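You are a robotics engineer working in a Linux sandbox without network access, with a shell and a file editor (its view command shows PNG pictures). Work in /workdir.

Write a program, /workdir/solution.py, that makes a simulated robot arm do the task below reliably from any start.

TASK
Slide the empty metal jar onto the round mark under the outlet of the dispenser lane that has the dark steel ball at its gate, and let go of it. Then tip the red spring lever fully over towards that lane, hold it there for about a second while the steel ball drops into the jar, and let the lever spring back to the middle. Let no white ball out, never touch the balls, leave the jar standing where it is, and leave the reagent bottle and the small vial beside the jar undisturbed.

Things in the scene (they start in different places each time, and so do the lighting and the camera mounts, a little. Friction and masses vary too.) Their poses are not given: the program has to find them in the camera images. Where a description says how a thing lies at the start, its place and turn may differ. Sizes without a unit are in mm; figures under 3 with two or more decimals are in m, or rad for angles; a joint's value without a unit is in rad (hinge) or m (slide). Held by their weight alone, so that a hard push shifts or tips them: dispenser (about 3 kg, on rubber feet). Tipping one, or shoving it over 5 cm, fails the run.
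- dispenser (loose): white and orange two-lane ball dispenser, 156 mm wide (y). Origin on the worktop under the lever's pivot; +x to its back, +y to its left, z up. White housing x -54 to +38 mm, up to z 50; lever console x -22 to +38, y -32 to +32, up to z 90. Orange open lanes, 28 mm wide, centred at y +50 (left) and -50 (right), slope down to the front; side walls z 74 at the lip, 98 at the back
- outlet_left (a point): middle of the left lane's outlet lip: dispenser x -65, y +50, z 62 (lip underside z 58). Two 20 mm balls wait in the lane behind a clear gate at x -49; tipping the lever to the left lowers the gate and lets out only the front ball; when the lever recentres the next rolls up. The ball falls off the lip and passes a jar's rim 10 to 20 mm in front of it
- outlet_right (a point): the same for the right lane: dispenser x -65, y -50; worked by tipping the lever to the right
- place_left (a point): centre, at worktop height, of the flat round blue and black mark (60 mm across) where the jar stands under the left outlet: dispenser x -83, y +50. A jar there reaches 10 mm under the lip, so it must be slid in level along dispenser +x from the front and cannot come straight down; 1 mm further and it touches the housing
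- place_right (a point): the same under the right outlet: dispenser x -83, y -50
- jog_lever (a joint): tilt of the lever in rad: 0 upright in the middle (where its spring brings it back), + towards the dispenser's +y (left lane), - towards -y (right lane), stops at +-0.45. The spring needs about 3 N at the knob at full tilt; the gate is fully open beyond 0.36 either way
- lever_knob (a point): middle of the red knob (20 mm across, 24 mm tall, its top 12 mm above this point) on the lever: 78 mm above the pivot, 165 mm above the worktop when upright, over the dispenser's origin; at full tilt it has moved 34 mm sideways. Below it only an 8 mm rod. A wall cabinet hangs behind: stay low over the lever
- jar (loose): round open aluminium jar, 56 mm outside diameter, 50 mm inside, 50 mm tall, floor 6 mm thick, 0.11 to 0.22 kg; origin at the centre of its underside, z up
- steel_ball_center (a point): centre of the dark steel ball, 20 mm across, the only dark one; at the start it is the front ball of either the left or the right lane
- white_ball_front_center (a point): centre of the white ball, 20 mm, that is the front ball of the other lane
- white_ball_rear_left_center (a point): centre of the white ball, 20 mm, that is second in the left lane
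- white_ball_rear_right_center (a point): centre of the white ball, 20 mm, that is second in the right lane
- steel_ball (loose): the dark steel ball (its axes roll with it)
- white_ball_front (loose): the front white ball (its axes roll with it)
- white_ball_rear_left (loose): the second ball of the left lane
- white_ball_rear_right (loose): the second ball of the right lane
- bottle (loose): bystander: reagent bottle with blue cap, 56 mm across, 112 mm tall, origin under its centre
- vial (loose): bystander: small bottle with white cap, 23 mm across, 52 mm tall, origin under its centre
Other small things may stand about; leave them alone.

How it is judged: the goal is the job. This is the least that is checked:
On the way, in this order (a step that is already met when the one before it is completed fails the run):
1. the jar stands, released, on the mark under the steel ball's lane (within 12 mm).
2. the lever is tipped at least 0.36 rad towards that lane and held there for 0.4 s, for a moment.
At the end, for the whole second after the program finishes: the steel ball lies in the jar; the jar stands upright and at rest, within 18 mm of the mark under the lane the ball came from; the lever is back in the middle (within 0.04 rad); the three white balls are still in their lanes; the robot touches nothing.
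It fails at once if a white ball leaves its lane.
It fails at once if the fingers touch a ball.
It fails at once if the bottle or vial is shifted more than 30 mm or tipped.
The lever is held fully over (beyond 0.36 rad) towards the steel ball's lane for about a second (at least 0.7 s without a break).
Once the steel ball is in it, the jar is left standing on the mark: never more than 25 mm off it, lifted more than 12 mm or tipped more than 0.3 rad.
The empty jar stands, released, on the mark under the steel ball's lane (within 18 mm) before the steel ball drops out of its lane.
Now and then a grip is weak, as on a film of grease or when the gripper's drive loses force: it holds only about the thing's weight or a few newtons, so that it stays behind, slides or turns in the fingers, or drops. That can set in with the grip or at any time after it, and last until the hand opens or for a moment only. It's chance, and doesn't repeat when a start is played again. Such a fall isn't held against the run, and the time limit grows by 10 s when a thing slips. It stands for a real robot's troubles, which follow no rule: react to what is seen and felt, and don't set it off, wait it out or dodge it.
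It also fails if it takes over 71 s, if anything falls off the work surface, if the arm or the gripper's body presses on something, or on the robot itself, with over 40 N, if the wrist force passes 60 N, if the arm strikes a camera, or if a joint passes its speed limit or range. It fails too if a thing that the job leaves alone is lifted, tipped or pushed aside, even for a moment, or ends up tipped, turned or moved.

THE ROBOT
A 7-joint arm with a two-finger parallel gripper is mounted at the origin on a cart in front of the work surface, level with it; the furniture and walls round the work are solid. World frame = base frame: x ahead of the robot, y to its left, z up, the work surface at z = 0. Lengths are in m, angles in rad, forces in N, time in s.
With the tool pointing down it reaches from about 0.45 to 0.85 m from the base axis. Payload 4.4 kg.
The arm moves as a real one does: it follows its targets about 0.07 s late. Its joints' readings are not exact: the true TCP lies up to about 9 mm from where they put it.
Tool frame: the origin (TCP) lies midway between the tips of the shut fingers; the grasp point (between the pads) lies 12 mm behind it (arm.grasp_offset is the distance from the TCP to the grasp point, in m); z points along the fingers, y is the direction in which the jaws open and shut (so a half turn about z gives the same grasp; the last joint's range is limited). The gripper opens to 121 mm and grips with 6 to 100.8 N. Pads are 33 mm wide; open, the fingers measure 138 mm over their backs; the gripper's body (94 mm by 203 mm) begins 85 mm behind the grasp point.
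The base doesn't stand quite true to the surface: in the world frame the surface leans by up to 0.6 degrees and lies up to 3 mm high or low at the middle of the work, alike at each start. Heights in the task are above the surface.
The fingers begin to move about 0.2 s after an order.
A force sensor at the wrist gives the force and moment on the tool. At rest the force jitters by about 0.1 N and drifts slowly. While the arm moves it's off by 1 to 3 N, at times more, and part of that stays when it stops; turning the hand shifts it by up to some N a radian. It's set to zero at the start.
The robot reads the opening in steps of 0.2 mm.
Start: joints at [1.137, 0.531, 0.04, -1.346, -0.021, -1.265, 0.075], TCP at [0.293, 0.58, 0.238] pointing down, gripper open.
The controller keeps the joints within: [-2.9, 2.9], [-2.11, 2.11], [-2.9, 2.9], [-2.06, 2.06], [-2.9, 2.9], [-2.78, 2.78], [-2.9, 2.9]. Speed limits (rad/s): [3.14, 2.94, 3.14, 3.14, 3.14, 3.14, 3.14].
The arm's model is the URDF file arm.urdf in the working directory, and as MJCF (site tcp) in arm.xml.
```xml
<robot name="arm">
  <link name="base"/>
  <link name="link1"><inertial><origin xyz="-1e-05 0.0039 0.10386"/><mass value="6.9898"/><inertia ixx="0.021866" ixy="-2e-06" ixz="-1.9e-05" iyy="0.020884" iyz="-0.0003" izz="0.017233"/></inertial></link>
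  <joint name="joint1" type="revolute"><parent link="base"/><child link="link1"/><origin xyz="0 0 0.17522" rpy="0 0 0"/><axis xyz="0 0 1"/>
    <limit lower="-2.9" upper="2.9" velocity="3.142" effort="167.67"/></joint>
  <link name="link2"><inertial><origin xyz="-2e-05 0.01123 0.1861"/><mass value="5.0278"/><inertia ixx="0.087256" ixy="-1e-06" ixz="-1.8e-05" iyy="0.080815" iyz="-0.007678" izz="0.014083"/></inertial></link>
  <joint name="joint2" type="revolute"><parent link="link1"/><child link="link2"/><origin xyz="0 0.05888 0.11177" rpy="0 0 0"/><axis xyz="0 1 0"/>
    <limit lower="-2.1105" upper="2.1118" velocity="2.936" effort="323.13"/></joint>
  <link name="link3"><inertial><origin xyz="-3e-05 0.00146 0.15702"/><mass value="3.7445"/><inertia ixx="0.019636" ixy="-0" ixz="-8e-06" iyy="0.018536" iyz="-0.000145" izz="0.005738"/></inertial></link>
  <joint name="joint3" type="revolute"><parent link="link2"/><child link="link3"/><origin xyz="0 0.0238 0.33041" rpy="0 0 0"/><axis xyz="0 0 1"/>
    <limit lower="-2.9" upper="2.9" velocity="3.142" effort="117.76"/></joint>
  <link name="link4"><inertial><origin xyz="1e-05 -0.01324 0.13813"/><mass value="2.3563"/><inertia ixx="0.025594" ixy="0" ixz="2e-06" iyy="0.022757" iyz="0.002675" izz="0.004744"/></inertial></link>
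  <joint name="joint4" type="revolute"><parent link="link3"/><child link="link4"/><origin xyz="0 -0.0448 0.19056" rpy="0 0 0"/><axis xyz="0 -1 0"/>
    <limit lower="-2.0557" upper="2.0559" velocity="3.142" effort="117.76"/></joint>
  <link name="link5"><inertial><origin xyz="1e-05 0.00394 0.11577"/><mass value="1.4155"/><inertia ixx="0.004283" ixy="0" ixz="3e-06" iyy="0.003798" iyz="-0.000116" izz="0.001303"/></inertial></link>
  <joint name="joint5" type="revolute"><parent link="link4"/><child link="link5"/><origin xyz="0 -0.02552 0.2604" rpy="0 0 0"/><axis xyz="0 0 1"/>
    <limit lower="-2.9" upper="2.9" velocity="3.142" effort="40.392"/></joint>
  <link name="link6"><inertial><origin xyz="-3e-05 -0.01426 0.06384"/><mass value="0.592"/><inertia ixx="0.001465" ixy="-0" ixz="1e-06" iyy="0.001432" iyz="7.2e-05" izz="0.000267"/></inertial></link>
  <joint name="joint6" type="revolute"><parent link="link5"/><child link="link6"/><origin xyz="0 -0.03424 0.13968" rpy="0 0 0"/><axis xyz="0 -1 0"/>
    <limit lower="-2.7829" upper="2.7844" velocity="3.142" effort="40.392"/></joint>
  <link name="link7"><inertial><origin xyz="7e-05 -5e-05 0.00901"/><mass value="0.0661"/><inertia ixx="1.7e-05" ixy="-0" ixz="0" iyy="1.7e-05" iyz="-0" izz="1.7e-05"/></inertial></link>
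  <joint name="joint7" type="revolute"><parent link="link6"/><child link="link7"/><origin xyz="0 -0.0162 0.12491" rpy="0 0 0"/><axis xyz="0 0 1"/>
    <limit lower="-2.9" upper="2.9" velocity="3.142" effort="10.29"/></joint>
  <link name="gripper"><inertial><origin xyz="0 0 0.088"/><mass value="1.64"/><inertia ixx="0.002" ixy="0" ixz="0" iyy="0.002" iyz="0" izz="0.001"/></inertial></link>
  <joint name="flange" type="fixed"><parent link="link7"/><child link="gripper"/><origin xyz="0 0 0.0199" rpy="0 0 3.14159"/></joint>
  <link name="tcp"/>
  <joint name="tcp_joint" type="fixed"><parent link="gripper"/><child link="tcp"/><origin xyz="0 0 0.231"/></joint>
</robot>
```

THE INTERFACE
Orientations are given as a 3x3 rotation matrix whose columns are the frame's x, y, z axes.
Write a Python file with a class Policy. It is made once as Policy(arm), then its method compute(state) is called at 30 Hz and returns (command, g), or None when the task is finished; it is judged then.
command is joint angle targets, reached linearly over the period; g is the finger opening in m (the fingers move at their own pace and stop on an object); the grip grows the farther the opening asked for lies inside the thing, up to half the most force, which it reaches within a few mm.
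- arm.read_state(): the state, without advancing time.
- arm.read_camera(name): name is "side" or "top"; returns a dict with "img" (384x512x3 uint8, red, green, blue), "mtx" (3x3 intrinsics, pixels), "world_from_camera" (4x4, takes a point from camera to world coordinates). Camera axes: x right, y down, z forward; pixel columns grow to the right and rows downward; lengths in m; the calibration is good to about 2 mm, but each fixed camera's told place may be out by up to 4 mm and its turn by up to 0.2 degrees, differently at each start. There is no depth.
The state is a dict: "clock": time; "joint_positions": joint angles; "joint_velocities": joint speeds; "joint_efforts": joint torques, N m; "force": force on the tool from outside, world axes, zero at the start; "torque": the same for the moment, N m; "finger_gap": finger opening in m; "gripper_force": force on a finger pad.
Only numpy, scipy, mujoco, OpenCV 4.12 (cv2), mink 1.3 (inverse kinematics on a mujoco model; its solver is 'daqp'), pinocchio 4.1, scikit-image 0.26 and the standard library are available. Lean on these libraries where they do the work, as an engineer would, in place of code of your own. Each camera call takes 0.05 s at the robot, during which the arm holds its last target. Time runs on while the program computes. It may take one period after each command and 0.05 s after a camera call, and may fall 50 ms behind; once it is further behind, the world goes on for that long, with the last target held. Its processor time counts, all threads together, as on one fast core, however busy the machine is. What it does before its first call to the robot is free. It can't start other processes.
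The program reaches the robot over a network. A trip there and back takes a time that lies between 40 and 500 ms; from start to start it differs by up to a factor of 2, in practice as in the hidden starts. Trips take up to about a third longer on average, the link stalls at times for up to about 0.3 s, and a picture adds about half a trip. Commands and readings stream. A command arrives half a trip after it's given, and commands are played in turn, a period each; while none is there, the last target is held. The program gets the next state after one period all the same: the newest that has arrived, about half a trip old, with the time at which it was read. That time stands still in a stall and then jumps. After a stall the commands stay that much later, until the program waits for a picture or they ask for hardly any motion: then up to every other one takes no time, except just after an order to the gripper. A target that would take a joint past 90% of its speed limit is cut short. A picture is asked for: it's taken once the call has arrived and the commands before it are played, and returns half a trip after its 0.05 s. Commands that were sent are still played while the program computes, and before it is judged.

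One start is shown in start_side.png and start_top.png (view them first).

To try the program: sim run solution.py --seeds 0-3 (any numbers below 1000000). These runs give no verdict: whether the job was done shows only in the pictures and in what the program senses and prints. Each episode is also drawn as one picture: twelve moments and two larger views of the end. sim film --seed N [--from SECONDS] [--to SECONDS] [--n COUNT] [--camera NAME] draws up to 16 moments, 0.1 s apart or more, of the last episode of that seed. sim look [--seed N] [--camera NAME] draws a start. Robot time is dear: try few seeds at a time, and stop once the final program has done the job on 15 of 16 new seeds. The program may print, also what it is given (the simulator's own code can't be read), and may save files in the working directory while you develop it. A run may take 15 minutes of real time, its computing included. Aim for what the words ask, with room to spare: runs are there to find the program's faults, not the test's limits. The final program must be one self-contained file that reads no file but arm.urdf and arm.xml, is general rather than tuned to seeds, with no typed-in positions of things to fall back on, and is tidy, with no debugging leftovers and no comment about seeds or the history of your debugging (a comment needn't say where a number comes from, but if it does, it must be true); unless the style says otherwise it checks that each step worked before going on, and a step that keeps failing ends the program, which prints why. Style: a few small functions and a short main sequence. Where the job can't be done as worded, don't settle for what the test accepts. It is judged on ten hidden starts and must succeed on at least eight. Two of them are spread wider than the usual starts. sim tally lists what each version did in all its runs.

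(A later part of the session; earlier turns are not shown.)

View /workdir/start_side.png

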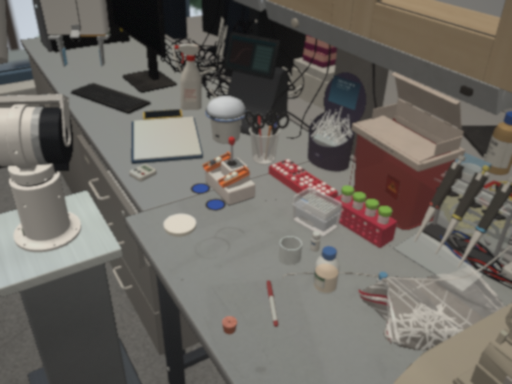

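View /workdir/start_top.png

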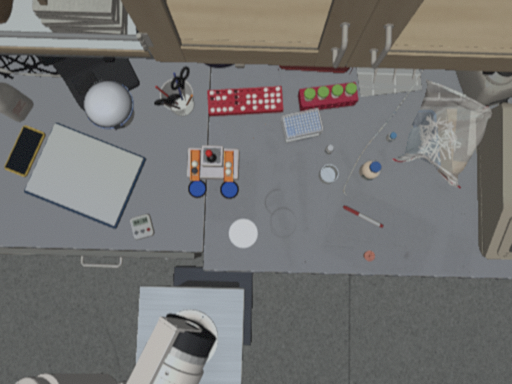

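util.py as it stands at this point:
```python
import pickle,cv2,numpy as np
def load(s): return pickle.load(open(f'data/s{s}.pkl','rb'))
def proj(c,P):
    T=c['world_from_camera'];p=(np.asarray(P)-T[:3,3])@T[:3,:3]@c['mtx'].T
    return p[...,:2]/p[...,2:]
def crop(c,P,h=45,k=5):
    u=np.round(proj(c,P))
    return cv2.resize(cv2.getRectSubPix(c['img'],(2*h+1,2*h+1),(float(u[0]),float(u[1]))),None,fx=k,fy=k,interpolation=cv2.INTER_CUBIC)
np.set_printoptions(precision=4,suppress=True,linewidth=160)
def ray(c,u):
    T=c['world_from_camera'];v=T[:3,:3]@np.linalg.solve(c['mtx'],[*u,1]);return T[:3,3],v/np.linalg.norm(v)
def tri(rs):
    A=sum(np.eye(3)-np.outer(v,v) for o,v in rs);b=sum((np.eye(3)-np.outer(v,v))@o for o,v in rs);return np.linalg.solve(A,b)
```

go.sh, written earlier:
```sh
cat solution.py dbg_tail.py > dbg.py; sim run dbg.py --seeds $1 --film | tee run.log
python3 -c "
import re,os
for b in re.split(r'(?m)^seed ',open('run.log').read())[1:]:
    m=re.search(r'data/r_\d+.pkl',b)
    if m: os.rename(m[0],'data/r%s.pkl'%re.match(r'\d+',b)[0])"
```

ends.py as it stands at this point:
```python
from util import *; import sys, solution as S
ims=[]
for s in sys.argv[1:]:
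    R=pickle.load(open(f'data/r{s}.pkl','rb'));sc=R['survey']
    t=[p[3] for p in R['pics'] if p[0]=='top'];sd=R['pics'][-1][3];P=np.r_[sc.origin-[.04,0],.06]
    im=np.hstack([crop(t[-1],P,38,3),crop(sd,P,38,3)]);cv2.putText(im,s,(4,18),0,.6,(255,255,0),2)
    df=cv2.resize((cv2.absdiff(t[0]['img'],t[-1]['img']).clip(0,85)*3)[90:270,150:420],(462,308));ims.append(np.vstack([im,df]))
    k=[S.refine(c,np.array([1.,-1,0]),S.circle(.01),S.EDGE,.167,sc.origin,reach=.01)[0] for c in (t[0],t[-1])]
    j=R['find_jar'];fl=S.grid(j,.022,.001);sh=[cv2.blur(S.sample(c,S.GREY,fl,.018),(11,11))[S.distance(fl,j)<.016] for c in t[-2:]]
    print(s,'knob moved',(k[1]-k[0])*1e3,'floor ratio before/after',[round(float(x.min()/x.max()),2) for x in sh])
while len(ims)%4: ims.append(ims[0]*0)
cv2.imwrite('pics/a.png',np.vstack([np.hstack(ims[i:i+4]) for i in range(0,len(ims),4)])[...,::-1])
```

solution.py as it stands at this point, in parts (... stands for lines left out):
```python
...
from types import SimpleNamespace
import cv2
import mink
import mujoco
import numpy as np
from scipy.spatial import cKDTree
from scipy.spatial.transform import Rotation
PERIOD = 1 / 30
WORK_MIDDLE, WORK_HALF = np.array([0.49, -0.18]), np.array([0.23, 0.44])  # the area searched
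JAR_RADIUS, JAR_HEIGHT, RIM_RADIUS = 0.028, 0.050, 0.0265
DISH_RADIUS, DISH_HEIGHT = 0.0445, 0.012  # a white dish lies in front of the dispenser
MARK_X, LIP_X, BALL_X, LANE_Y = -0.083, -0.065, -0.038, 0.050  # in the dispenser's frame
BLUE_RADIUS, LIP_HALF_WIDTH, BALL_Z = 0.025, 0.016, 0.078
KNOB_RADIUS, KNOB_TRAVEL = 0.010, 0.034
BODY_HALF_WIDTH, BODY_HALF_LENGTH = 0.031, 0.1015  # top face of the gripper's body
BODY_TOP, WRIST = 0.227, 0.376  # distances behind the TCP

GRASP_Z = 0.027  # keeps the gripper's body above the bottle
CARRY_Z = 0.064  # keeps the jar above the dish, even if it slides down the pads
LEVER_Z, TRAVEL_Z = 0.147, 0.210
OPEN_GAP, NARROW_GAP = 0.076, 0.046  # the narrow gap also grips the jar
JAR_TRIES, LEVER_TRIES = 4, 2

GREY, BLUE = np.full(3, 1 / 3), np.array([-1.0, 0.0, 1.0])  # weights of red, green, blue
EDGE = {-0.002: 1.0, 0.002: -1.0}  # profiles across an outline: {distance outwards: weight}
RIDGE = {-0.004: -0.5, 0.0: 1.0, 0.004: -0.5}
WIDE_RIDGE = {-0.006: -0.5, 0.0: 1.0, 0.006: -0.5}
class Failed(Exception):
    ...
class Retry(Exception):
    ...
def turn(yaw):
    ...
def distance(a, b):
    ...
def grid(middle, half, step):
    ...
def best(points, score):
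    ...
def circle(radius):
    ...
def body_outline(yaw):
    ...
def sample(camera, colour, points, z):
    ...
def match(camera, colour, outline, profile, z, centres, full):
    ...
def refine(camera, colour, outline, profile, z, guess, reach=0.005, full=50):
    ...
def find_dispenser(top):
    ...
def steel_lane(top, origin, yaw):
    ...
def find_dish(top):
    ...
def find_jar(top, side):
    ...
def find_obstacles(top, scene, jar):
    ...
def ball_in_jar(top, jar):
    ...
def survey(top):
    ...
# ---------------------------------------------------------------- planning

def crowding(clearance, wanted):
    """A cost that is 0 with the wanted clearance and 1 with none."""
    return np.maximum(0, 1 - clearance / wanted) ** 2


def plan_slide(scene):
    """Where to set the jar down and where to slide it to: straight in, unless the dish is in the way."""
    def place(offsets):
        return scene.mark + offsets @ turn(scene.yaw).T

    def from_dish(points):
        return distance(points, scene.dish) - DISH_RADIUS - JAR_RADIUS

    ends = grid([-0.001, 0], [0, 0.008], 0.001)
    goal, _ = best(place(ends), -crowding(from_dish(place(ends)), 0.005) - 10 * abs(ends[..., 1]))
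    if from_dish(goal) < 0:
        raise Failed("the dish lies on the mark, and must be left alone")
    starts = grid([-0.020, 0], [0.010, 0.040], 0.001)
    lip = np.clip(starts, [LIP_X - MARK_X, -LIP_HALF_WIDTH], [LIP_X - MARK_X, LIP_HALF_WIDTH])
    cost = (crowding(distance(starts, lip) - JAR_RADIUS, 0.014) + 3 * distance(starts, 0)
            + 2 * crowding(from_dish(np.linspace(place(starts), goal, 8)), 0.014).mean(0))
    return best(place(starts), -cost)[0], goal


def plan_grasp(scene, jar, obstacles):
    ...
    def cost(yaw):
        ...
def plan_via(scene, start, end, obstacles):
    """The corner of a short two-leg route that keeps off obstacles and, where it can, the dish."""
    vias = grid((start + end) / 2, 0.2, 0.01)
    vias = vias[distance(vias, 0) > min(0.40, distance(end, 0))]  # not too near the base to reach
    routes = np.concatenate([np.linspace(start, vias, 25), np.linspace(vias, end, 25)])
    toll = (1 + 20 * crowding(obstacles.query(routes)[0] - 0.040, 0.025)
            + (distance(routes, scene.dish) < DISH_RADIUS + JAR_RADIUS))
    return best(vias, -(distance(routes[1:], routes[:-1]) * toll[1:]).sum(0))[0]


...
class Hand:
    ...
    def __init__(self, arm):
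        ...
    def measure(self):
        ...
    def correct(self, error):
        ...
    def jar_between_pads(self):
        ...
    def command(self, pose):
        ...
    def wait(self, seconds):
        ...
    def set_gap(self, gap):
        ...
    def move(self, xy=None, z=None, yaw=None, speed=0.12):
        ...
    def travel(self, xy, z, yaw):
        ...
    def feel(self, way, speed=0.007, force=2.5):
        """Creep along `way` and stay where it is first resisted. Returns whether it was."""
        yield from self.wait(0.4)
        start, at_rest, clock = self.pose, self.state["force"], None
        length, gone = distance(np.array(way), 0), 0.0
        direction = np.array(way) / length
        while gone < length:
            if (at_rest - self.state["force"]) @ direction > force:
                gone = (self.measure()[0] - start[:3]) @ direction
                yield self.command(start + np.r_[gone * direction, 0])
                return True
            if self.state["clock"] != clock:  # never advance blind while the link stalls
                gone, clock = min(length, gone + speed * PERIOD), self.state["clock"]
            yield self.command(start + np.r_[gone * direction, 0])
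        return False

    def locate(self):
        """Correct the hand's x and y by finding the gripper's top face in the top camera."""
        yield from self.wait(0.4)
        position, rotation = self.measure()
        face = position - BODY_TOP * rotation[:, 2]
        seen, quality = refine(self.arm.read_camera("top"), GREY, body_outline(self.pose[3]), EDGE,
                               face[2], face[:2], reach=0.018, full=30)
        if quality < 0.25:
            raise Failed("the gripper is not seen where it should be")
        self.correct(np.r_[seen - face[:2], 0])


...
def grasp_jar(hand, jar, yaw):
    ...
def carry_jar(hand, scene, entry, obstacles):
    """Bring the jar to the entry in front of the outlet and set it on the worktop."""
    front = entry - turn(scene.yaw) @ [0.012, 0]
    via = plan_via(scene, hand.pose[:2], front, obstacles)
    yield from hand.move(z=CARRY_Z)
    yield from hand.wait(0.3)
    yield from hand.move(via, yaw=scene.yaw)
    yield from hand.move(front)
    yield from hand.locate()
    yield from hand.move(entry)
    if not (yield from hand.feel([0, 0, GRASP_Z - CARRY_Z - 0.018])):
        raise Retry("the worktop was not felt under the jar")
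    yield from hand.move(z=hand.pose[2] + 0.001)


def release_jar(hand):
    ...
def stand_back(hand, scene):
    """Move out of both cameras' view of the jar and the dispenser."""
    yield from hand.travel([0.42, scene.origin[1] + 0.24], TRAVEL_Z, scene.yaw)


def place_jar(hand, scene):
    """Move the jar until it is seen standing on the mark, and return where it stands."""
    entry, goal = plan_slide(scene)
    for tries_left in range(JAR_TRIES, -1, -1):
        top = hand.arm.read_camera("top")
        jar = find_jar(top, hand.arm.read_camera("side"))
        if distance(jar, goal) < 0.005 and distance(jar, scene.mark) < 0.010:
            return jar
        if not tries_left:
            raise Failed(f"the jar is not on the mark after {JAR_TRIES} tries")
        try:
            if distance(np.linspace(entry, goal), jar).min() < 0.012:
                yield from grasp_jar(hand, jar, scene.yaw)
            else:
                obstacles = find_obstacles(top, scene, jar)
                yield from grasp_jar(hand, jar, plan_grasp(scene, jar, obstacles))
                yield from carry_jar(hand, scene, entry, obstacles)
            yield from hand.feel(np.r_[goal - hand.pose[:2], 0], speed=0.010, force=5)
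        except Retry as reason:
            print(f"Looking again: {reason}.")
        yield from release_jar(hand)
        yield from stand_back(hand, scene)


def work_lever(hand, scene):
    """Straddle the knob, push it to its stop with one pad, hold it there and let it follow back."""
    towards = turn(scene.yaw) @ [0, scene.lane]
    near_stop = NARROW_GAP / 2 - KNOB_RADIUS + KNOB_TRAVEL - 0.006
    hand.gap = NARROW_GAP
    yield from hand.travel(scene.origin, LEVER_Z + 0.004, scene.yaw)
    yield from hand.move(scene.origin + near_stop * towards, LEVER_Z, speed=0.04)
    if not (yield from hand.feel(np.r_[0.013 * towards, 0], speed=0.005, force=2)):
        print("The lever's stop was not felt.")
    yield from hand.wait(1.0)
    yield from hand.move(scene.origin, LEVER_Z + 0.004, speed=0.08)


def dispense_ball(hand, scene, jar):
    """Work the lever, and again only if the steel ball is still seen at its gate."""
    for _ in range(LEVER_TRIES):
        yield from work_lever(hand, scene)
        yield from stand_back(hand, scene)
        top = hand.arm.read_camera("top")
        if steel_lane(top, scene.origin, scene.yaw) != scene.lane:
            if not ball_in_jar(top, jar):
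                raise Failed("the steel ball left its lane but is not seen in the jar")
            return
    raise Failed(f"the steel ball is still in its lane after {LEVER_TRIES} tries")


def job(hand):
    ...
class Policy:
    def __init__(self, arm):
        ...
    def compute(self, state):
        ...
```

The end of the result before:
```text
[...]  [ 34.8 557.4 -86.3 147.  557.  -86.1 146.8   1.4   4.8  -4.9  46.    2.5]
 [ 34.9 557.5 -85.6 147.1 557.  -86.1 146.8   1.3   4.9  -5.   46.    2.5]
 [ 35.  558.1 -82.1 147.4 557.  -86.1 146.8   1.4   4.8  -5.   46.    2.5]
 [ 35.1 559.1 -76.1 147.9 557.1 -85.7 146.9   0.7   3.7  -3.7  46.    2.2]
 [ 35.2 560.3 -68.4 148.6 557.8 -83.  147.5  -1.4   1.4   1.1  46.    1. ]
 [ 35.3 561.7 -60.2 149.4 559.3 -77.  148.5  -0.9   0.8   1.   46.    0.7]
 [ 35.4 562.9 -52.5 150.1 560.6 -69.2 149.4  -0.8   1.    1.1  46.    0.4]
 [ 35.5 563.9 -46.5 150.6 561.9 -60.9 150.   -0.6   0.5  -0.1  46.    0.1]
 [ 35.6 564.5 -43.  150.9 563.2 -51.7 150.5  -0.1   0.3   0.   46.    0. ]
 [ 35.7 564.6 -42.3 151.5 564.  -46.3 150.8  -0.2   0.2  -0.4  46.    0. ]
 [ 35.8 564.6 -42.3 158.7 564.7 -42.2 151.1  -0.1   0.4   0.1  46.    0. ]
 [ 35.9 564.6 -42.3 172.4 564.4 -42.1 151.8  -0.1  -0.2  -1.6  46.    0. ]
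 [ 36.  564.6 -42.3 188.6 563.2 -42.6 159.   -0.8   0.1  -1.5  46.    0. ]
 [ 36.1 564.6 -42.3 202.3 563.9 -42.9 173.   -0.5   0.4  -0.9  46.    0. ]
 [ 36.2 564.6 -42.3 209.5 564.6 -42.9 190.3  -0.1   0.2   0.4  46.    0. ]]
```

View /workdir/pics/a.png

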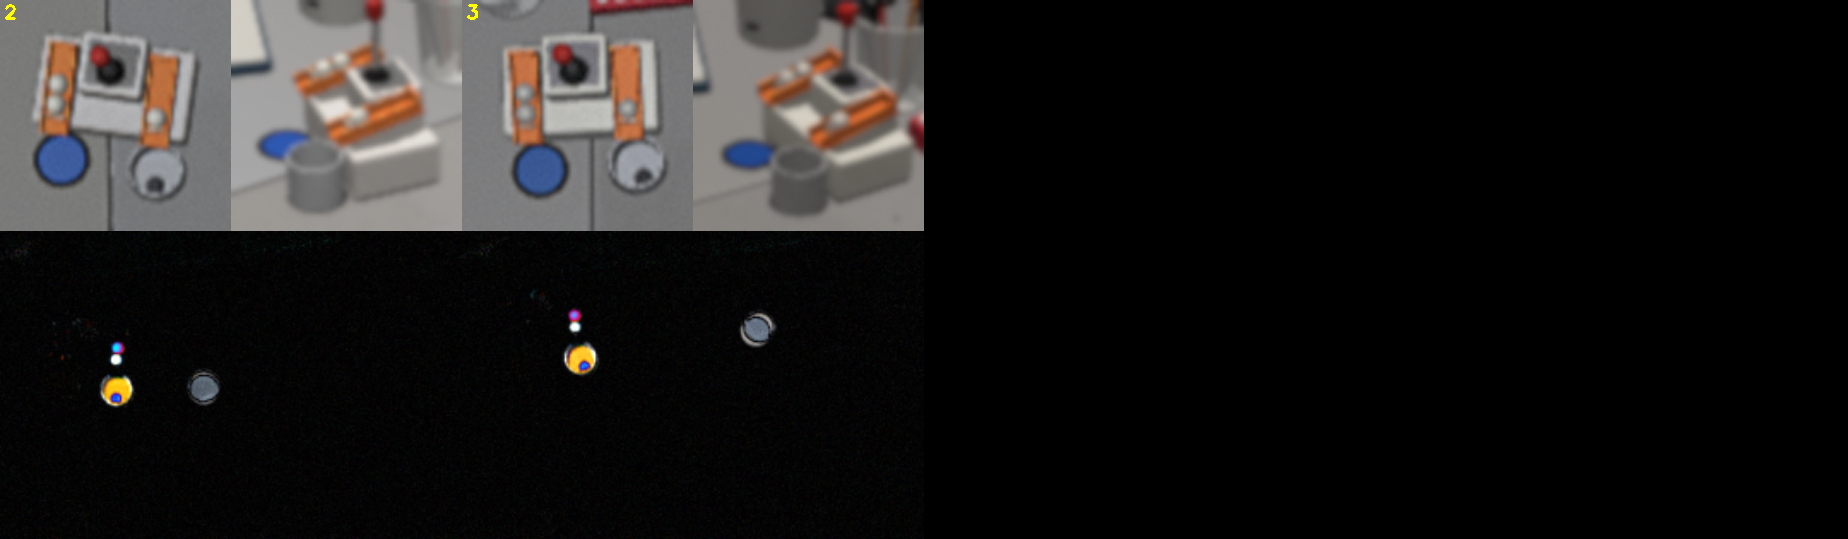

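```bash
cd /workdir; python3 - <<'E'
s=open('solution.py').read()
a=s.index("        start, at_rest, clock =");b=s.index("    def locate")
s=s[:a]+'''        start, rest_position, rest_force = self.pose, self.measure()[0], self.state["force"]
        length, asked = np.linalg.norm(way), 0.0
        direction = np.array(way) / length
        for _ in range(round((1 + 3 * length / speed) / PERIOD)):
            gone = (self.measure()[0] - rest_position) @ direction
            if (rest_force - self.state["force"]) @ direction > force:
                yield self.command(start + np.r_[gone * direction, 0])
                return True
            if asked == length:
                break
            # Keeping close to the reported position bounds the force when the link lags.
            asked = min(length, asked + speed * PERIOD, gone + speed * 0.2)
            yield self.command(start + np.r_[asked * direction, 0])
        return False

'''+s[b:]
a=s.index("    near_stop =");b=s.index("def dispense_ball")
s=s[:a]+'''    near_stop = NARROW_GAP / 2 - KNOB_RADIUS + KNOB_TRAVEL - 0.009
    along_arc = np.r_[towards, -0.4]
    hand.gap = NARROW_GAP
    yield from hand.travel(scene.origin, LEVER_Z, scene.yaw)
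    yield from hand.move(scene.origin + near_stop * towards, LEVER_Z - 0.005, speed=0.04)
    if not (yield from hand.feel(0.017 * along_arc, force=3)):
        print("The lever's stop was not felt.")
    yield from hand.wait(1.0)
    yield from hand.move(scene.origin, LEVER_Z, speed=0.08)


'''+s[b:]
s=s.replace("LEVER_Z, TRAVEL_Z = 0.147","LEVER_Z, TRAVEL_Z = 0.149")
open('solution.py','w').write(s)
E
bash go.sh 7-10; python3 ends.py 7 8 9 10;python3 - <<'E'
from util import *
for s in (7,8):
  L=np.array(pickle.load(open(f'data/r{s}.pkl','rb'))['log']);np.set_printoptions(precision=1,threshold=99999)
  print(L[-235:-115][::4])
E
```

View /workdir/pics/a.png

```text
seed 7: ran (41.78 s, 0.71 s of it while the program computed)
  peaks (forces smoothed over 0.04 s; joint_speed as a share of its limit): {'wrist_N': 22.05, 'joint_speed': 0.47}
  printed:
    0.0 survey [540.1 -78.2] yaw -0.11 lane 1
    0.0 plan_slide [-24.   0.] [-1.  0.]
    0.0 find_jar [ 409.8 -365.4] rel [ -15.5 -349.6]
    5.7 refine hand [-3.6 -2.9] q 0.51
    8.7 feel [  0.   0. -30.] True went 12.4 z 53.6 [-0.9  0.6  9.2]
    16.2 refine hand [-0. -0.] q 0.78
    23.4 feel [  0.   0. -55.] True went 39.6 z 24.4 [ 0.1 -0.3 15.8]
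    26.7 feel [22.9 -2.5  0. ] False went 23.0 z 25.4 [-0.1 -0.3 -1.2]
    27.4 feel [  0.    0.  -13.4] True went 0.3 z 25.1 [-0.5 -0.8 13.6]
    30.4 find_jar [463.7 -20.4] rel [ 0.8 -0.8]
    36.3 feel [ 1.8 16.9 -6.8] True went 10.4 z 140.1 [-1.5 -5.6  5.9]
    Done: the steel ball is in the jar.
    data/r_1799188733803729229.pkl
seed 8: ran (40.61 s, 0.74 s of it while the program computed)
  peaks (forces smoothed over 0.04 s; joint_speed as a share of its limit): {'wrist_N': 22.66, 'joint_speed': 0.44}
  printed:
    0.0 survey [559.   55.7] yaw 0.12 lane -1
    0.0 plan_slide [-24.   0.] [-1. -0.]
    0.0 find_jar [ 497.3 -232.5] rel [ -12.7 -228.8]
    5.4 refine hand [-2.9 -5. ] q 0.58
    8.2 feel [  0.   0. -30.] True went 12.2 z 53.8 [-1.   1.4  9.9]
    15.0 refine hand [2.2 2.9] q 0.77
    22.5 feel [  0.   0. -55.] True went 39.6 z 24.4 [-0.   0.7 12.2]
    25.6 feel [22.8  2.8  0. ] False went 23.0 z 25.4 [-0.4  0.5 -1.3]
    26.4 feel [  0.    0.  -13.4] True went 0.4 z 25.0 [-1.7  2.  16.8]
    29.8 find_jar [481.   -6.9] rel [-1.9 -2.8]
    35.1 feel [  2.  -16.9  -6.8] True went 6.0 z 141.8 [-0.   5.9  5.1]
    Done: the steel ball is in the jar.
    data/r_1799188731348050173.pkl
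seed 9: ran (42.66 s, 0.74 s of it while the program computed)
  peaks (forces smoothed over 0.04 s; joint_speed as a share of its limit): {'wrist_N': 24.37, 'joint_speed': 0.52}
  printed:
    0.0 survey [522.6 -96.7] yaw 0.11 lane -1
    0.0 plan_slide [-22. -26.] [-1. -0.]
    0.0 find_jar [ 559.  -441.7] rel [  81.2 -297. ]
    0.0 plan_grasp -0.19
    5.9 refine hand [-1.4 -0.7] q 0.63
    8.2 feel [  0.   0. -30.] True went 8.9 z 57.1 [-1.1  0.5  5.4]
    15.3 refine hand [5.  0.7] q 0.77
    23.2 feel [  0.   0. -55.] True went 42.8 z 21.2 [-0.9  1.4 18.7]
    27.4 feel [18.  28.2  0. ] False went 33.4 z 22.2 [-0.5 -0.7 -1.6]
    28.1 feel [  0.    0.  -10.2] True went 0.7 z 21.5 [-0.9  0.7 14.6]
    31.5 find_jar [ 441.5 -155.4] rel [-4.1  0.5]
    37.3 feel [  1.9 -16.9  -6.8] True went 8.4 z 140.9 [-0.5  4.5  5. ]
    Done: the steel ball is in the jar.
    data/r_1799188731928757298.pkl
seed 10: ran (44.63 s, 0.93 s of it while the program computed)
  peaks (forces smoothed over 0.04 s; joint_speed as a share of its limit): {'wrist_N': 16.24, 'joint_speed': 0.5}
  printed:
    0.0 survey [ 502.1 -140.1] yaw -0.13 lane 1
    0.0 plan_slide [-18.  37.] [-1.  0.]
    0.0 find_jar [ 475.4 -337.1] rel [  81.6 -248.8]
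    5.8 refine hand [-2.2 -0. ] q 0.52
    8.6 feel [  0.   0. -30.] True went 11.4 z 54.6 [-0.6  1.3  8.6]
    16.0 refine hand [2.2 0.7] q 0.66
    23.1 feel [  0.   0. -55.] True went 40.8 z 23.2 [1.  0.6 6.8]
    29.6 feel [ 12.2 -38.9   0. ] False went 40.7 z 24.2 [ 0.2  0.  -2.4]
    30.4 feel [  0.    0.  -12.2] True went 0.9 z 23.3 [ 0.3  0.9 13.1]
    33.4 find_jar [426.1 -80.6] rel [ 0.  -0.7]
    39.3 feel [ 2.2 16.9 -6.8] True went 10.5 z 140.1 [-0.8 -4.5  4.6]
    Done: the steel ball is in the jar.
    data/r_1799188737276690842.pkl
seed 7 drawn, picture: /workdir/pics/film_23_7.png
seed 8 drawn, picture: /workdir/pics/film_23_8.png
seed 9 drawn, picture: /workdir/pics/film_23_9.png
seed 10 drawn, picture: /workdir/pics/film_23_10.png
4 run
7 knob moved [0.  0.4] floor ratio before/after [0.97, 0.38]
8 knob moved [ 0.  -0.4] floor ratio before/after [0.95, 0.34]
9 knob moved [ 0.  -0.4] floor ratio before/after [0.96, 0.38]
10 knob moved [0.  0.4] floor ratio before/after [0.96, 0.43]
[[ 32.3 535.2 -68.5 210.  513.2 -24.8 209.1   1.2  -1.3  -1.5  46.    0. ]
 [ 32.4 540.1 -78.2 210.  530.  -59.9 211.    0.5  -2.2   0.3  46.    0. ]
 [ 32.5 540.1 -78.2 202.  538.7 -78.1 211.6  -0.2  -1.7  -0.3  46.    0. ]
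 [ 32.7 540.1 -78.2 182.3 540.7 -81.7 209.4  -0.4  -0.8   2.2  46.    0. ]
 [ 32.8 540.1 -78.2 161.1 540.9 -78.7 194.3   0.3  -0.5   0.8  46.    0. ]
 [ 32.9 540.1 -78.2 149.5 540.2 -77.5 174.   -0.2  -0.4  -0.1  46.    0. ]
 [ 33.1 540.2 -77.6 148.9 539.5 -76.8 153.2  -0.3  -0.   -1.   46.    0. ]
 [ 33.2 540.5 -74.9 148.6 539.5 -77.4 147.6   0.3  -0.7   0.1  46.    0. ]
 [ 33.3 540.9 -70.5 148.  540.3 -77.  148.8  -0.   -0.8   0.1  46.    0. ]
 [ 33.5 541.6 -64.8 147.2 541.1 -73.5 148.8   0.2  -0.7  -0.1  46.    0. ]
 [ 33.6 542.3 -58.5 146.4 541.5 -68.2 148.   -0.1  -0.7   0.   46.    0. ]
 [ 33.7 542.9 -52.3 145.6 542.2 -61.1 147.1  -0.3  -1.2   0.5  46.    0.3]
 [ 33.9 543.5 -46.8 144.8 542.9 -54.7 146.4  -0.6  -1.6   1.3  46.    0.6]
 [ 34.  544.  -42.8 144.3 543.5 -49.  145.6  -0.4  -1.7   1.2  46.    0.7]
 [ 34.1 544.2 -40.7 144.  544.  -44.5 144.8  -0.4  -1.8   1.8  46.    0.8]
 [ 34.3 544.2 -40.4 144.  544.3 -41.7 144.3   0.3  -2.1   1.6  46.    0.9]
 [ 34.4 544.2 -40.4 144.  544.3 -40.8 144.2   0.2  -2.    1.6  46.    0.8]
 [ 34.5 544.2 -40.4 144.  544.3 -40.8 144.2   0.5  -2.3   1.7  46.    0.8]
 [ 34.7 544.3 -40.  143.8 544.3 -40.8 144.1   0.3  -2.4   1.6  46.    0.8]
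 [ 34.8 544.4 -39.1 143.5 544.3 -40.8 144.1   0.3  -2.1   1.5  46.    0.8]
 [ 34.9 544.4 -38.5 143.2 544.2 -40.2 143.7   0.3  -2.3   1.6  46.    0.9]
 [ 35.  544.5 -37.7 142.9 544.3 -39.4 143.4   0.2  -2.4   1.7  46.    0.9]
 [ 35.2 544.6 -36.8 142.6 544.4 -38.4 143.1  -0.3  -2.8   1.7  46.    0.9]
 [ 35.3 544.7 -36.  142.2 544.5 -37.5 142.7  -0.3  -2.8   2.2  46.    1. ]
 [ 35.5 544.8 -35.1 141.9 544.6 -36.5 142.4  -0.3  -2.9   2.4  46.    1.2]
 [ 35.6 544.9 -34.2 141.5 544.7 -35.7 142.1  -0.4  -2.8   2.6  46.    1.4]
 [ 35.7 545.  -33.4 141.2 544.8 -34.9 141.8  -0.8  -2.8   3.   46.    1.6]
 [ 35.9 545.1 -32.5 140.8 544.9 -34.1 141.5  -1.   -2.9   3.2  46.    1.7]
 [ 36.  545.2 -31.7 140.5 545.  -33.2 141.1  -0.9  -2.9   3.1  46.    1.8]
 [ 36.1 545.3 -30.8 140.1 545.1 -32.2 140.7  -0.9  -3.    3.7  46.    1.9]]
[[ 31.1 456.7 232.3 210.  428.1 283.2 210.4  -1.7   2.6   0.4  46.5   0. ]
 [ 31.2 482.7 187.5 210.  446.7 250.8 210.6  -1.2   2.7   0.4  46.    0. ]
 [ 31.4 509.7 140.9 210.  469.3 210.  210.5  -0.5   0.4  -0.6  46.    0. ]
 [ 31.5 533.6  99.6 210.  496.7 162.4 210.8   0.9   0.4   0.3  46.    0. ]
 [ 31.6 550.8  69.9 210.  523.4 116.2 209.3   1.4   0.6  -0.6  46.    0. ]
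 [ 31.8 558.7  56.3 210.  543.5  79.7 211.3   0.3  -0.4   0.7  46.    0. ]
 [ 31.9 559.   55.7 205.4 556.7  56.1 211.6   0.5  -1.1  -0.4  46.    0. ]
 [ 32.  559.   55.7 187.8 559.6  51.8 210.7  -0.2   0.8   1.   46.    0. ]
 [ 32.1 559.   55.7 165.9 560.   54.4 199.6  -0.2   0.7   0.9  46.    0. ]
 [ 32.3 559.   55.7 151.1 559.   55.9 177.   -0.4  -0.1   0.   46.    0. ]
 [ 32.4 559.   55.5 149.  558.1  56.7 156.   -0.5   0.5  -1.3  46.    0. ]
 [ 32.6 559.3  53.3 148.7 557.9  56.5 147.3  -0.7   0.7  -1.2  46.    0. ]
 [ 32.7 559.8  49.3 148.2 558.8  55.2 148.4  -0.3   0.9   0.   46.    0. ]
 [ 32.8 560.4  43.9 147.4 560.   51.9 149.   -0.    0.5  -0.1  46.    0. ]
 [ 33.  561.2  37.7 146.6 560.4  46.8 148.3  -0.3   0.5  -0.1  46.    0. ]
 [ 33.1 561.9  31.3 145.8 561.1  40.8 147.5  -0.2   1.6   0.7  46.    0.4]
 [ 33.2 562.6  25.6 145.  561.8  34.5 146.7  -0.3   1.7   1.1  46.    0.6]
 [ 33.4 563.2  21.2 144.4 562.6  28.3 145.9  -0.3   2.3   1.5  46.    0.8]
 [ 33.5 563.5  18.6 144.1 563.2  23.2 145.   -0.1   2.7   1.9  46.    0.9]
 [ 33.6 563.5  18.  144.  563.6  19.7 144.4   0.3   2.6   1.4  46.    1.1]
 [ 33.8 563.5  18.  144.  563.7  18.2 144.    0.6   2.9   0.9  46.    1.1]
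 [ 33.9 563.5  18.  144.  563.7  18.1 144.    0.7   2.9   0.8  46.    1.1]
 [ 34.  563.6  17.8 143.9 563.7  18.1 144.    0.7   3.1   1.   46.    1.1]
 [ 34.1 563.7  16.9 143.6 563.7  18.1 144.    0.7   2.8   1.2  46.    1.1]
 [ 34.3 563.8  16.2 143.3 563.8  17.6 143.8   1.    3.2   1.4  46.    1.2]
 [ 34.4 563.9  15.4 142.9 563.8  16.7 143.5   1.1   3.2   1.4  46.    1.2]
 [ 34.5 564.   14.6 142.6 563.9  16.  143.2   0.7   3.5   2.   46.    1.3]
 [ 34.7 564.1  13.7 142.3 564.   15.  142.8   0.8   3.6   1.9  46.    1.5]
 [ 34.8 564.2  12.9 141.9 564.1  14.2 142.5   0.8   3.7   2.2  46.    1.6]
 [ 35.  564.3  12.  141.6 564.2  13.3 142.1   1.    3.7   2.1  46.    1.7]]
```

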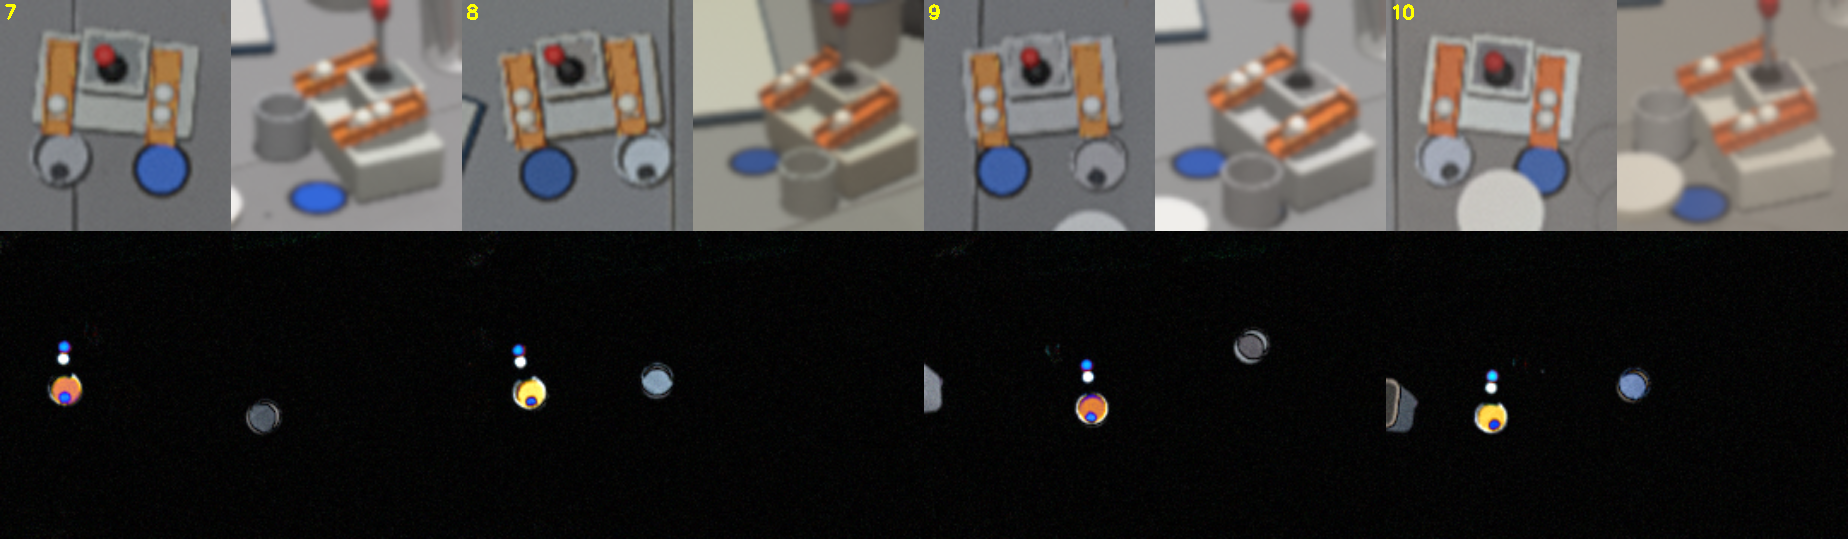

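```bash
cd /workdir; python3 - <<'E'
s=open('solution.py').read()
def rep(a,b):
    global s
    assert s.count(a)==1,a
    s=s.replace(a,b)
rep("along_arc, force=3)","along_arc, force=3.5)")
rep("scene.origin[1] + 0.24","scene.origin[1] + 0.26")
rep('raise Failed("the gripper is not seen','raise Retry("the gripper is not seen')
rep("""        if distance(jar, goal) < 0.005 and distance(jar, scene.mark) < 0.010:
""","""        along, across = abs((jar - scene.mark) @ turn(scene.yaw))
        if along < 0.006 and across < 0.008:
""")
rep("[0, 0.008], 0.001)","[0, 0.006], 0.001)")
rep("""            if distance(np.linspace(entry, goal), jar).min() < 0.012:
""","""            if distance(np.linspace(entry, goal), jar).min() < 0.012 and from_dish(scene, jar) > -0.002:
""")
rep('''    def from_dish(points):
        return distance(points, scene.dish) - DISH_RADIUS - JAR_RADIUS

''','')
s=s.replace("from_dish(place","from_dish(scene, place").replace("from_dish(goal","from_dish(scene, goal").replace("from_dish(np.","from_dish(scene, np.")
rep('def plan_slide','''def from_dish(scene, jar):
    """The room between the dish and a jar centred there."""
    return distance(jar, scene.dish) - DISH_RADIUS - JAR_RADIUS


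def plan_slide''')
rep("""(1 + 20 * crowding(obstacles.query(routes)[0] - 0.040, 0.025)
            + (distance(routes, scene.dish) < DISH_RADIUS + JAR_RADIUS))""","1 + 20 * crowding(obstacles.query(routes)[0] - 0.040, 0.025) + (from_dish(scene, routes) < 0)")
rep("""    if not (yield from hand.feel([0, 0, GRASP_Z - CARRY_Z - 0.018])):""","""    yield from hand.move(z=JAR_HEIGHT)  # a jar that is still gripped cannot touch down from higher up
    if not (yield from hand.feel([0, 0, -0.040])):""")
open('solution.py','w').write(s)
E
cat > t3.py <<'E'
from util import *; from solution import *
def chk(s,top,side):
    area, rim = grid(WORK_MIDDLE, WORK_HALF, 0.0025), circle(RIM_RADIUS)
    a=match(top, GREY, rim, RIDGE, JAR_HEIGHT, area, 4);b=cv2.dilate(match(side, GREY, rim, WIDE_RIDGE, JAR_HEIGHT, area, 4), np.ones((17, 17)))
    g=sample(top,GREY,area,JAR_HEIGHT);sp=cv2.morphologyEx(g,cv2.MORPH_GRADIENT,np.ones((7,7)))
    o=[]
    for sc in (a+b,a+b-sp/100):
        p,q=best(area,sc);p2,q2=best(area,sc*(distance(area,p)>.02));o.append('%s %.2f next %s %.2f'%(p,q,p2,q2))
    print(s,*o,sep=' | ')
for s in range(16): D=load(s);chk(s,D['top'][0],D['side'][0])
for s in (2,3,7,8,9,10):
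    P=pickle.load(open(f'data/r{s}.pkl','rb'))['pics'];chk(s,P[-4][3],P[-3][3])
E
python3 t3.py
cat > inject.py <<'E'

_Q=Policy
class Policy(_Q):
    n=0;left=20
    def compute(s,st):
        r=super().compute(st);h=s.hand
        if r is None: return r
        sc=R['survey'];d=distance(h.pose[:2],sc.mark)
        if h.holding and d<(.13 if sc.lane>0 else .016): s.n=1
        if s.n and s.left>0: s.left-=1; return r[0],.058 if s.left>12 else r[1]
        return r
E
sed 's/dbg_tail.py/dbg_tail.py inject.py/' go.sh > goi.sh; bash goi.sh 4-5; python3 ends.py 4 5
```

View /workdir/pics/a.png

```text
0 | [ 0.4425 -0.3225] 1.87 next [0.495 0.085] 1.30 | [ 0.4425 -0.3225] 1.81 next [0.495 0.085] 1.24
1 | [ 0.4625 -0.3425] 1.86 next [ 0.72   -0.1825] 1.33 | [ 0.4625 -0.3425] 1.78 next [0.6375 0.0575] 1.15
2 | [ 0.475 -0.235] 1.82 next [ 0.72   -0.1525] 1.30 | [ 0.475 -0.235] 1.75 next [ 0.47  -0.075] 1.15
3 | [ 0.575 -0.4  ] 1.83 next [ 0.5575 -0.39  ] 1.54 | [ 0.5725 -0.4   ] 1.71 next [ 0.51   -0.0825] 1.03
4 | [ 0.435  -0.3025] 1.83 next [ 0.72  -0.185] 1.32 | [ 0.435  -0.3025] 1.77 next [0.505  0.0775] 1.11
5 | [ 0.4725 -0.3025] 1.81 next [ 0.72 -0.19] 1.26 | [ 0.4725 -0.3025] 1.73 next [ 0.48  -0.005] 1.13
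6 | [ 0.5425 -0.3925] 1.91 next [ 0.5275 -0.3775] 1.23 | [ 0.5425 -0.3925] 1.85 next [ 0.4475 -0.1425] 1.08
7 | [ 0.41  -0.365] 1.87 next [0.3075 0.145 ] 1.25 | [ 0.41  -0.365] 1.82 next [ 0.445 -0.13 ] 1.16
8 | [ 0.4975 -0.2325] 1.93 next [ 0.4775 -0.2325] 1.33 | [ 0.4975 -0.2325] 1.88 next [0.485  0.0475] 1.04
9 | [ 0.56   -0.4425] 1.96 next [ 0.545  -0.4275] 1.54 | [ 0.5575 -0.44  ] 1.71 next [ 0.5375 -0.145 ] 1.21
10 | [ 0.475  -0.3375] 1.83 next [ 0.7175 -0.1525] 1.24 | [ 0.475  -0.3375] 1.77 next [ 0.4125 -0.1725] 1.07
11 | [ 0.3825 -0.2475] 1.63 next [ 0.715  -0.1025] 1.22 | [ 0.3825 -0.2475] 1.57 next [ 0.715  -0.1025] 1.09
12 | [ 0.4175 -0.3175] 1.98 next [0.57   0.0525] 1.29 | [ 0.4175 -0.3175] 1.92 next [0.475 0.11 ] 1.12
13 | [ 0.505  -0.3125] 1.84 next [ 0.555 -0.135] 1.27 | [ 0.505  -0.3125] 1.80 next [ 0.45   -0.1875] 1.10
14 | [ 0.465 -0.38 ] 1.80 next [ 0.72   -0.1825] 1.33 | [ 0.465 -0.38 ] 1.71 next [ 0.4875 -0.01  ] 1.03
15 | [ 0.4125 -0.3225] 1.87 next [ 0.485  -0.0275] 1.30 | [ 0.4125 -0.3225] 1.82 next [ 0.485  -0.0275] 1.24
2 | [ 0.4725 -0.08  ] 1.74 next [ 0.49   -0.0525] 1.41 | [ 0.4725 -0.08  ] 1.66 next [0.485 0.02 ] 1.12
3 | [ 0.525  -0.0825] 1.75 next [ 0.72   -0.1925] 1.23 | [ 0.525  -0.0825] 1.69 next [ 0.62  -0.075] 1.03
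7 | [ 0.4625 -0.02  ] 1.67 next [ 0.715 -0.155] 1.24 | [ 0.4625 -0.02  ] 1.60 next [ 0.4475 -0.115 ] 1.11
8 | [ 0.48   -0.0075] 1.87 next [0.5475 0.005 ] 1.28 | [ 0.48   -0.0075] 1.82 next [0.455  0.0875] 1.03
9 | [ 0.4425 -0.155 ] 1.78 next [ 0.54  -0.095] 1.43 | [ 0.4425 -0.155 ] 1.73 next [ 0.5375 -0.145 ] 1.24
10 | [ 0.4275 -0.08  ] 1.32 next [ 0.7175 -0.1525] 1.26 | [ 0.4275 -0.08  ] 1.25 next [ 0.405  -0.1875] 0.99
seed 4: ran (56.9 s, 1.08 s of it while the program computed)
  peaks (forces smoothed over 0.04 s; joint_speed as a share of its limit): {'wrist_N': 23.11, 'joint_speed': 0.45}
  printed:
    0.0 survey [583.   16.9] yaw -0.17 lane 1
    0.0 plan_slide [-24.   0.] [-1. -0.]
    0.0 find_jar [ 433.8 -303.1] rel [ -10.1 -390.6]
    5.7 refine hand [-5.8  1.4] q 0.52
    9.4 feel [  0.   0. -30.] True went 12.4 z 53.6 [-0.2  1.1  6.6]
    Looking again: the grip on the jar failed.
    19.1 feel [  0.   0. -52.] True went 16.9 z 47.1 [-1.9  1.2 12.6]
    22.2 find_jar [415.6  53.3] rel [-88.2 -42.4]
    25.4 refine hand [ 3.6 -0. ] q 0.79
    30.7 refine hand [0.7 2.2] q 0.69
    37.0 feel [  0.   0. -40.] True went 21.0 z 29.0 [-0.6 -0.4  2.6]
    40.4 feel [22.7 -3.9  0. ] False went 23.0 z 30.0 [ 0.2  0.5 -2. ]
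    41.3 feel [  0.   0. -18.] True went 1.3 z 28.7 [-0.6 -0.3  2.9]
    44.5 find_jar [506.7  75.8] rel [-2.2 -4.8]
    51.3 feel [ 2.9 16.8 -6.8] True went 13.8 z 138.9 [-1.2 -2.6  7.5]
    Done: the steel ball is in the jar.
    data/r_1799214854488423960.pkl
seed 5: ran (52.38 s, 1.17 s of it while the program computed)
  peaks (forces smoothed over 0.04 s; joint_speed as a share of its limit): {'wrist_N': 30.49, 'joint_speed': 0.48}
  printed:
    0.0 survey [518.2 -17.8] yaw -0.09 lane -1
    0.0 plan_slide [-24.   8.] [-1. -0.]
    0.0 find_jar [ 472.3 -301.3] rel [  61.8 -236.4]
    5.7 refine hand [-4.3 -2.2] q 0.50
    8.9 feel [  0.   0. -30.] True went 12.0 z 54.0 [0.4 1.4 9.5]
    15.7 refine hand [3.6 1.4] q 0.77
    22.9 feel [  0.   0. -40.] True went 26.3 z 23.7 [0.7 1.3 8.9]
    Looking again: the grip on the jar failed.
    25.6 feel [  0.    0.  -12.7] True went 0.0 z 24.6 [-1.8  1.2 16.9]
    28.9 find_jar [415.2 -56. ] rel [-16.3   3. ]
    32.4 refine hand [ 0.7 -0. ] q 0.75
    37.0 feel [15.  -4.3  0. ] False went 15.6 z 27.0 [-0.9  0.2  3.9]
    37.8 feel [  0.   0. -15.] True went 0.0 z 27.0 [-2.3  1.3 21.7]
    41.1 find_jar [431.4 -62.1] rel [ 0.4 -1.7]
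    46.9 feel [ -1.5 -16.9  -6.8] True went 6.7 z 141.5 [1.4 4.8 6.2]
    Done: the steel ball is in the jar.
    data/r_1799214849388931533.pkl
seed 4 drawn, picture: /workdir/pics/film_25_4.png
seed 5 drawn, picture: /workdir/pics/film_25_5.png
2 run
4 knob moved [0.  0.4] floor ratio before/after [0.93, 0.41]
5 knob moved [ 0.  -0.4] floor ratio before/after [0.96, 0.37]
```

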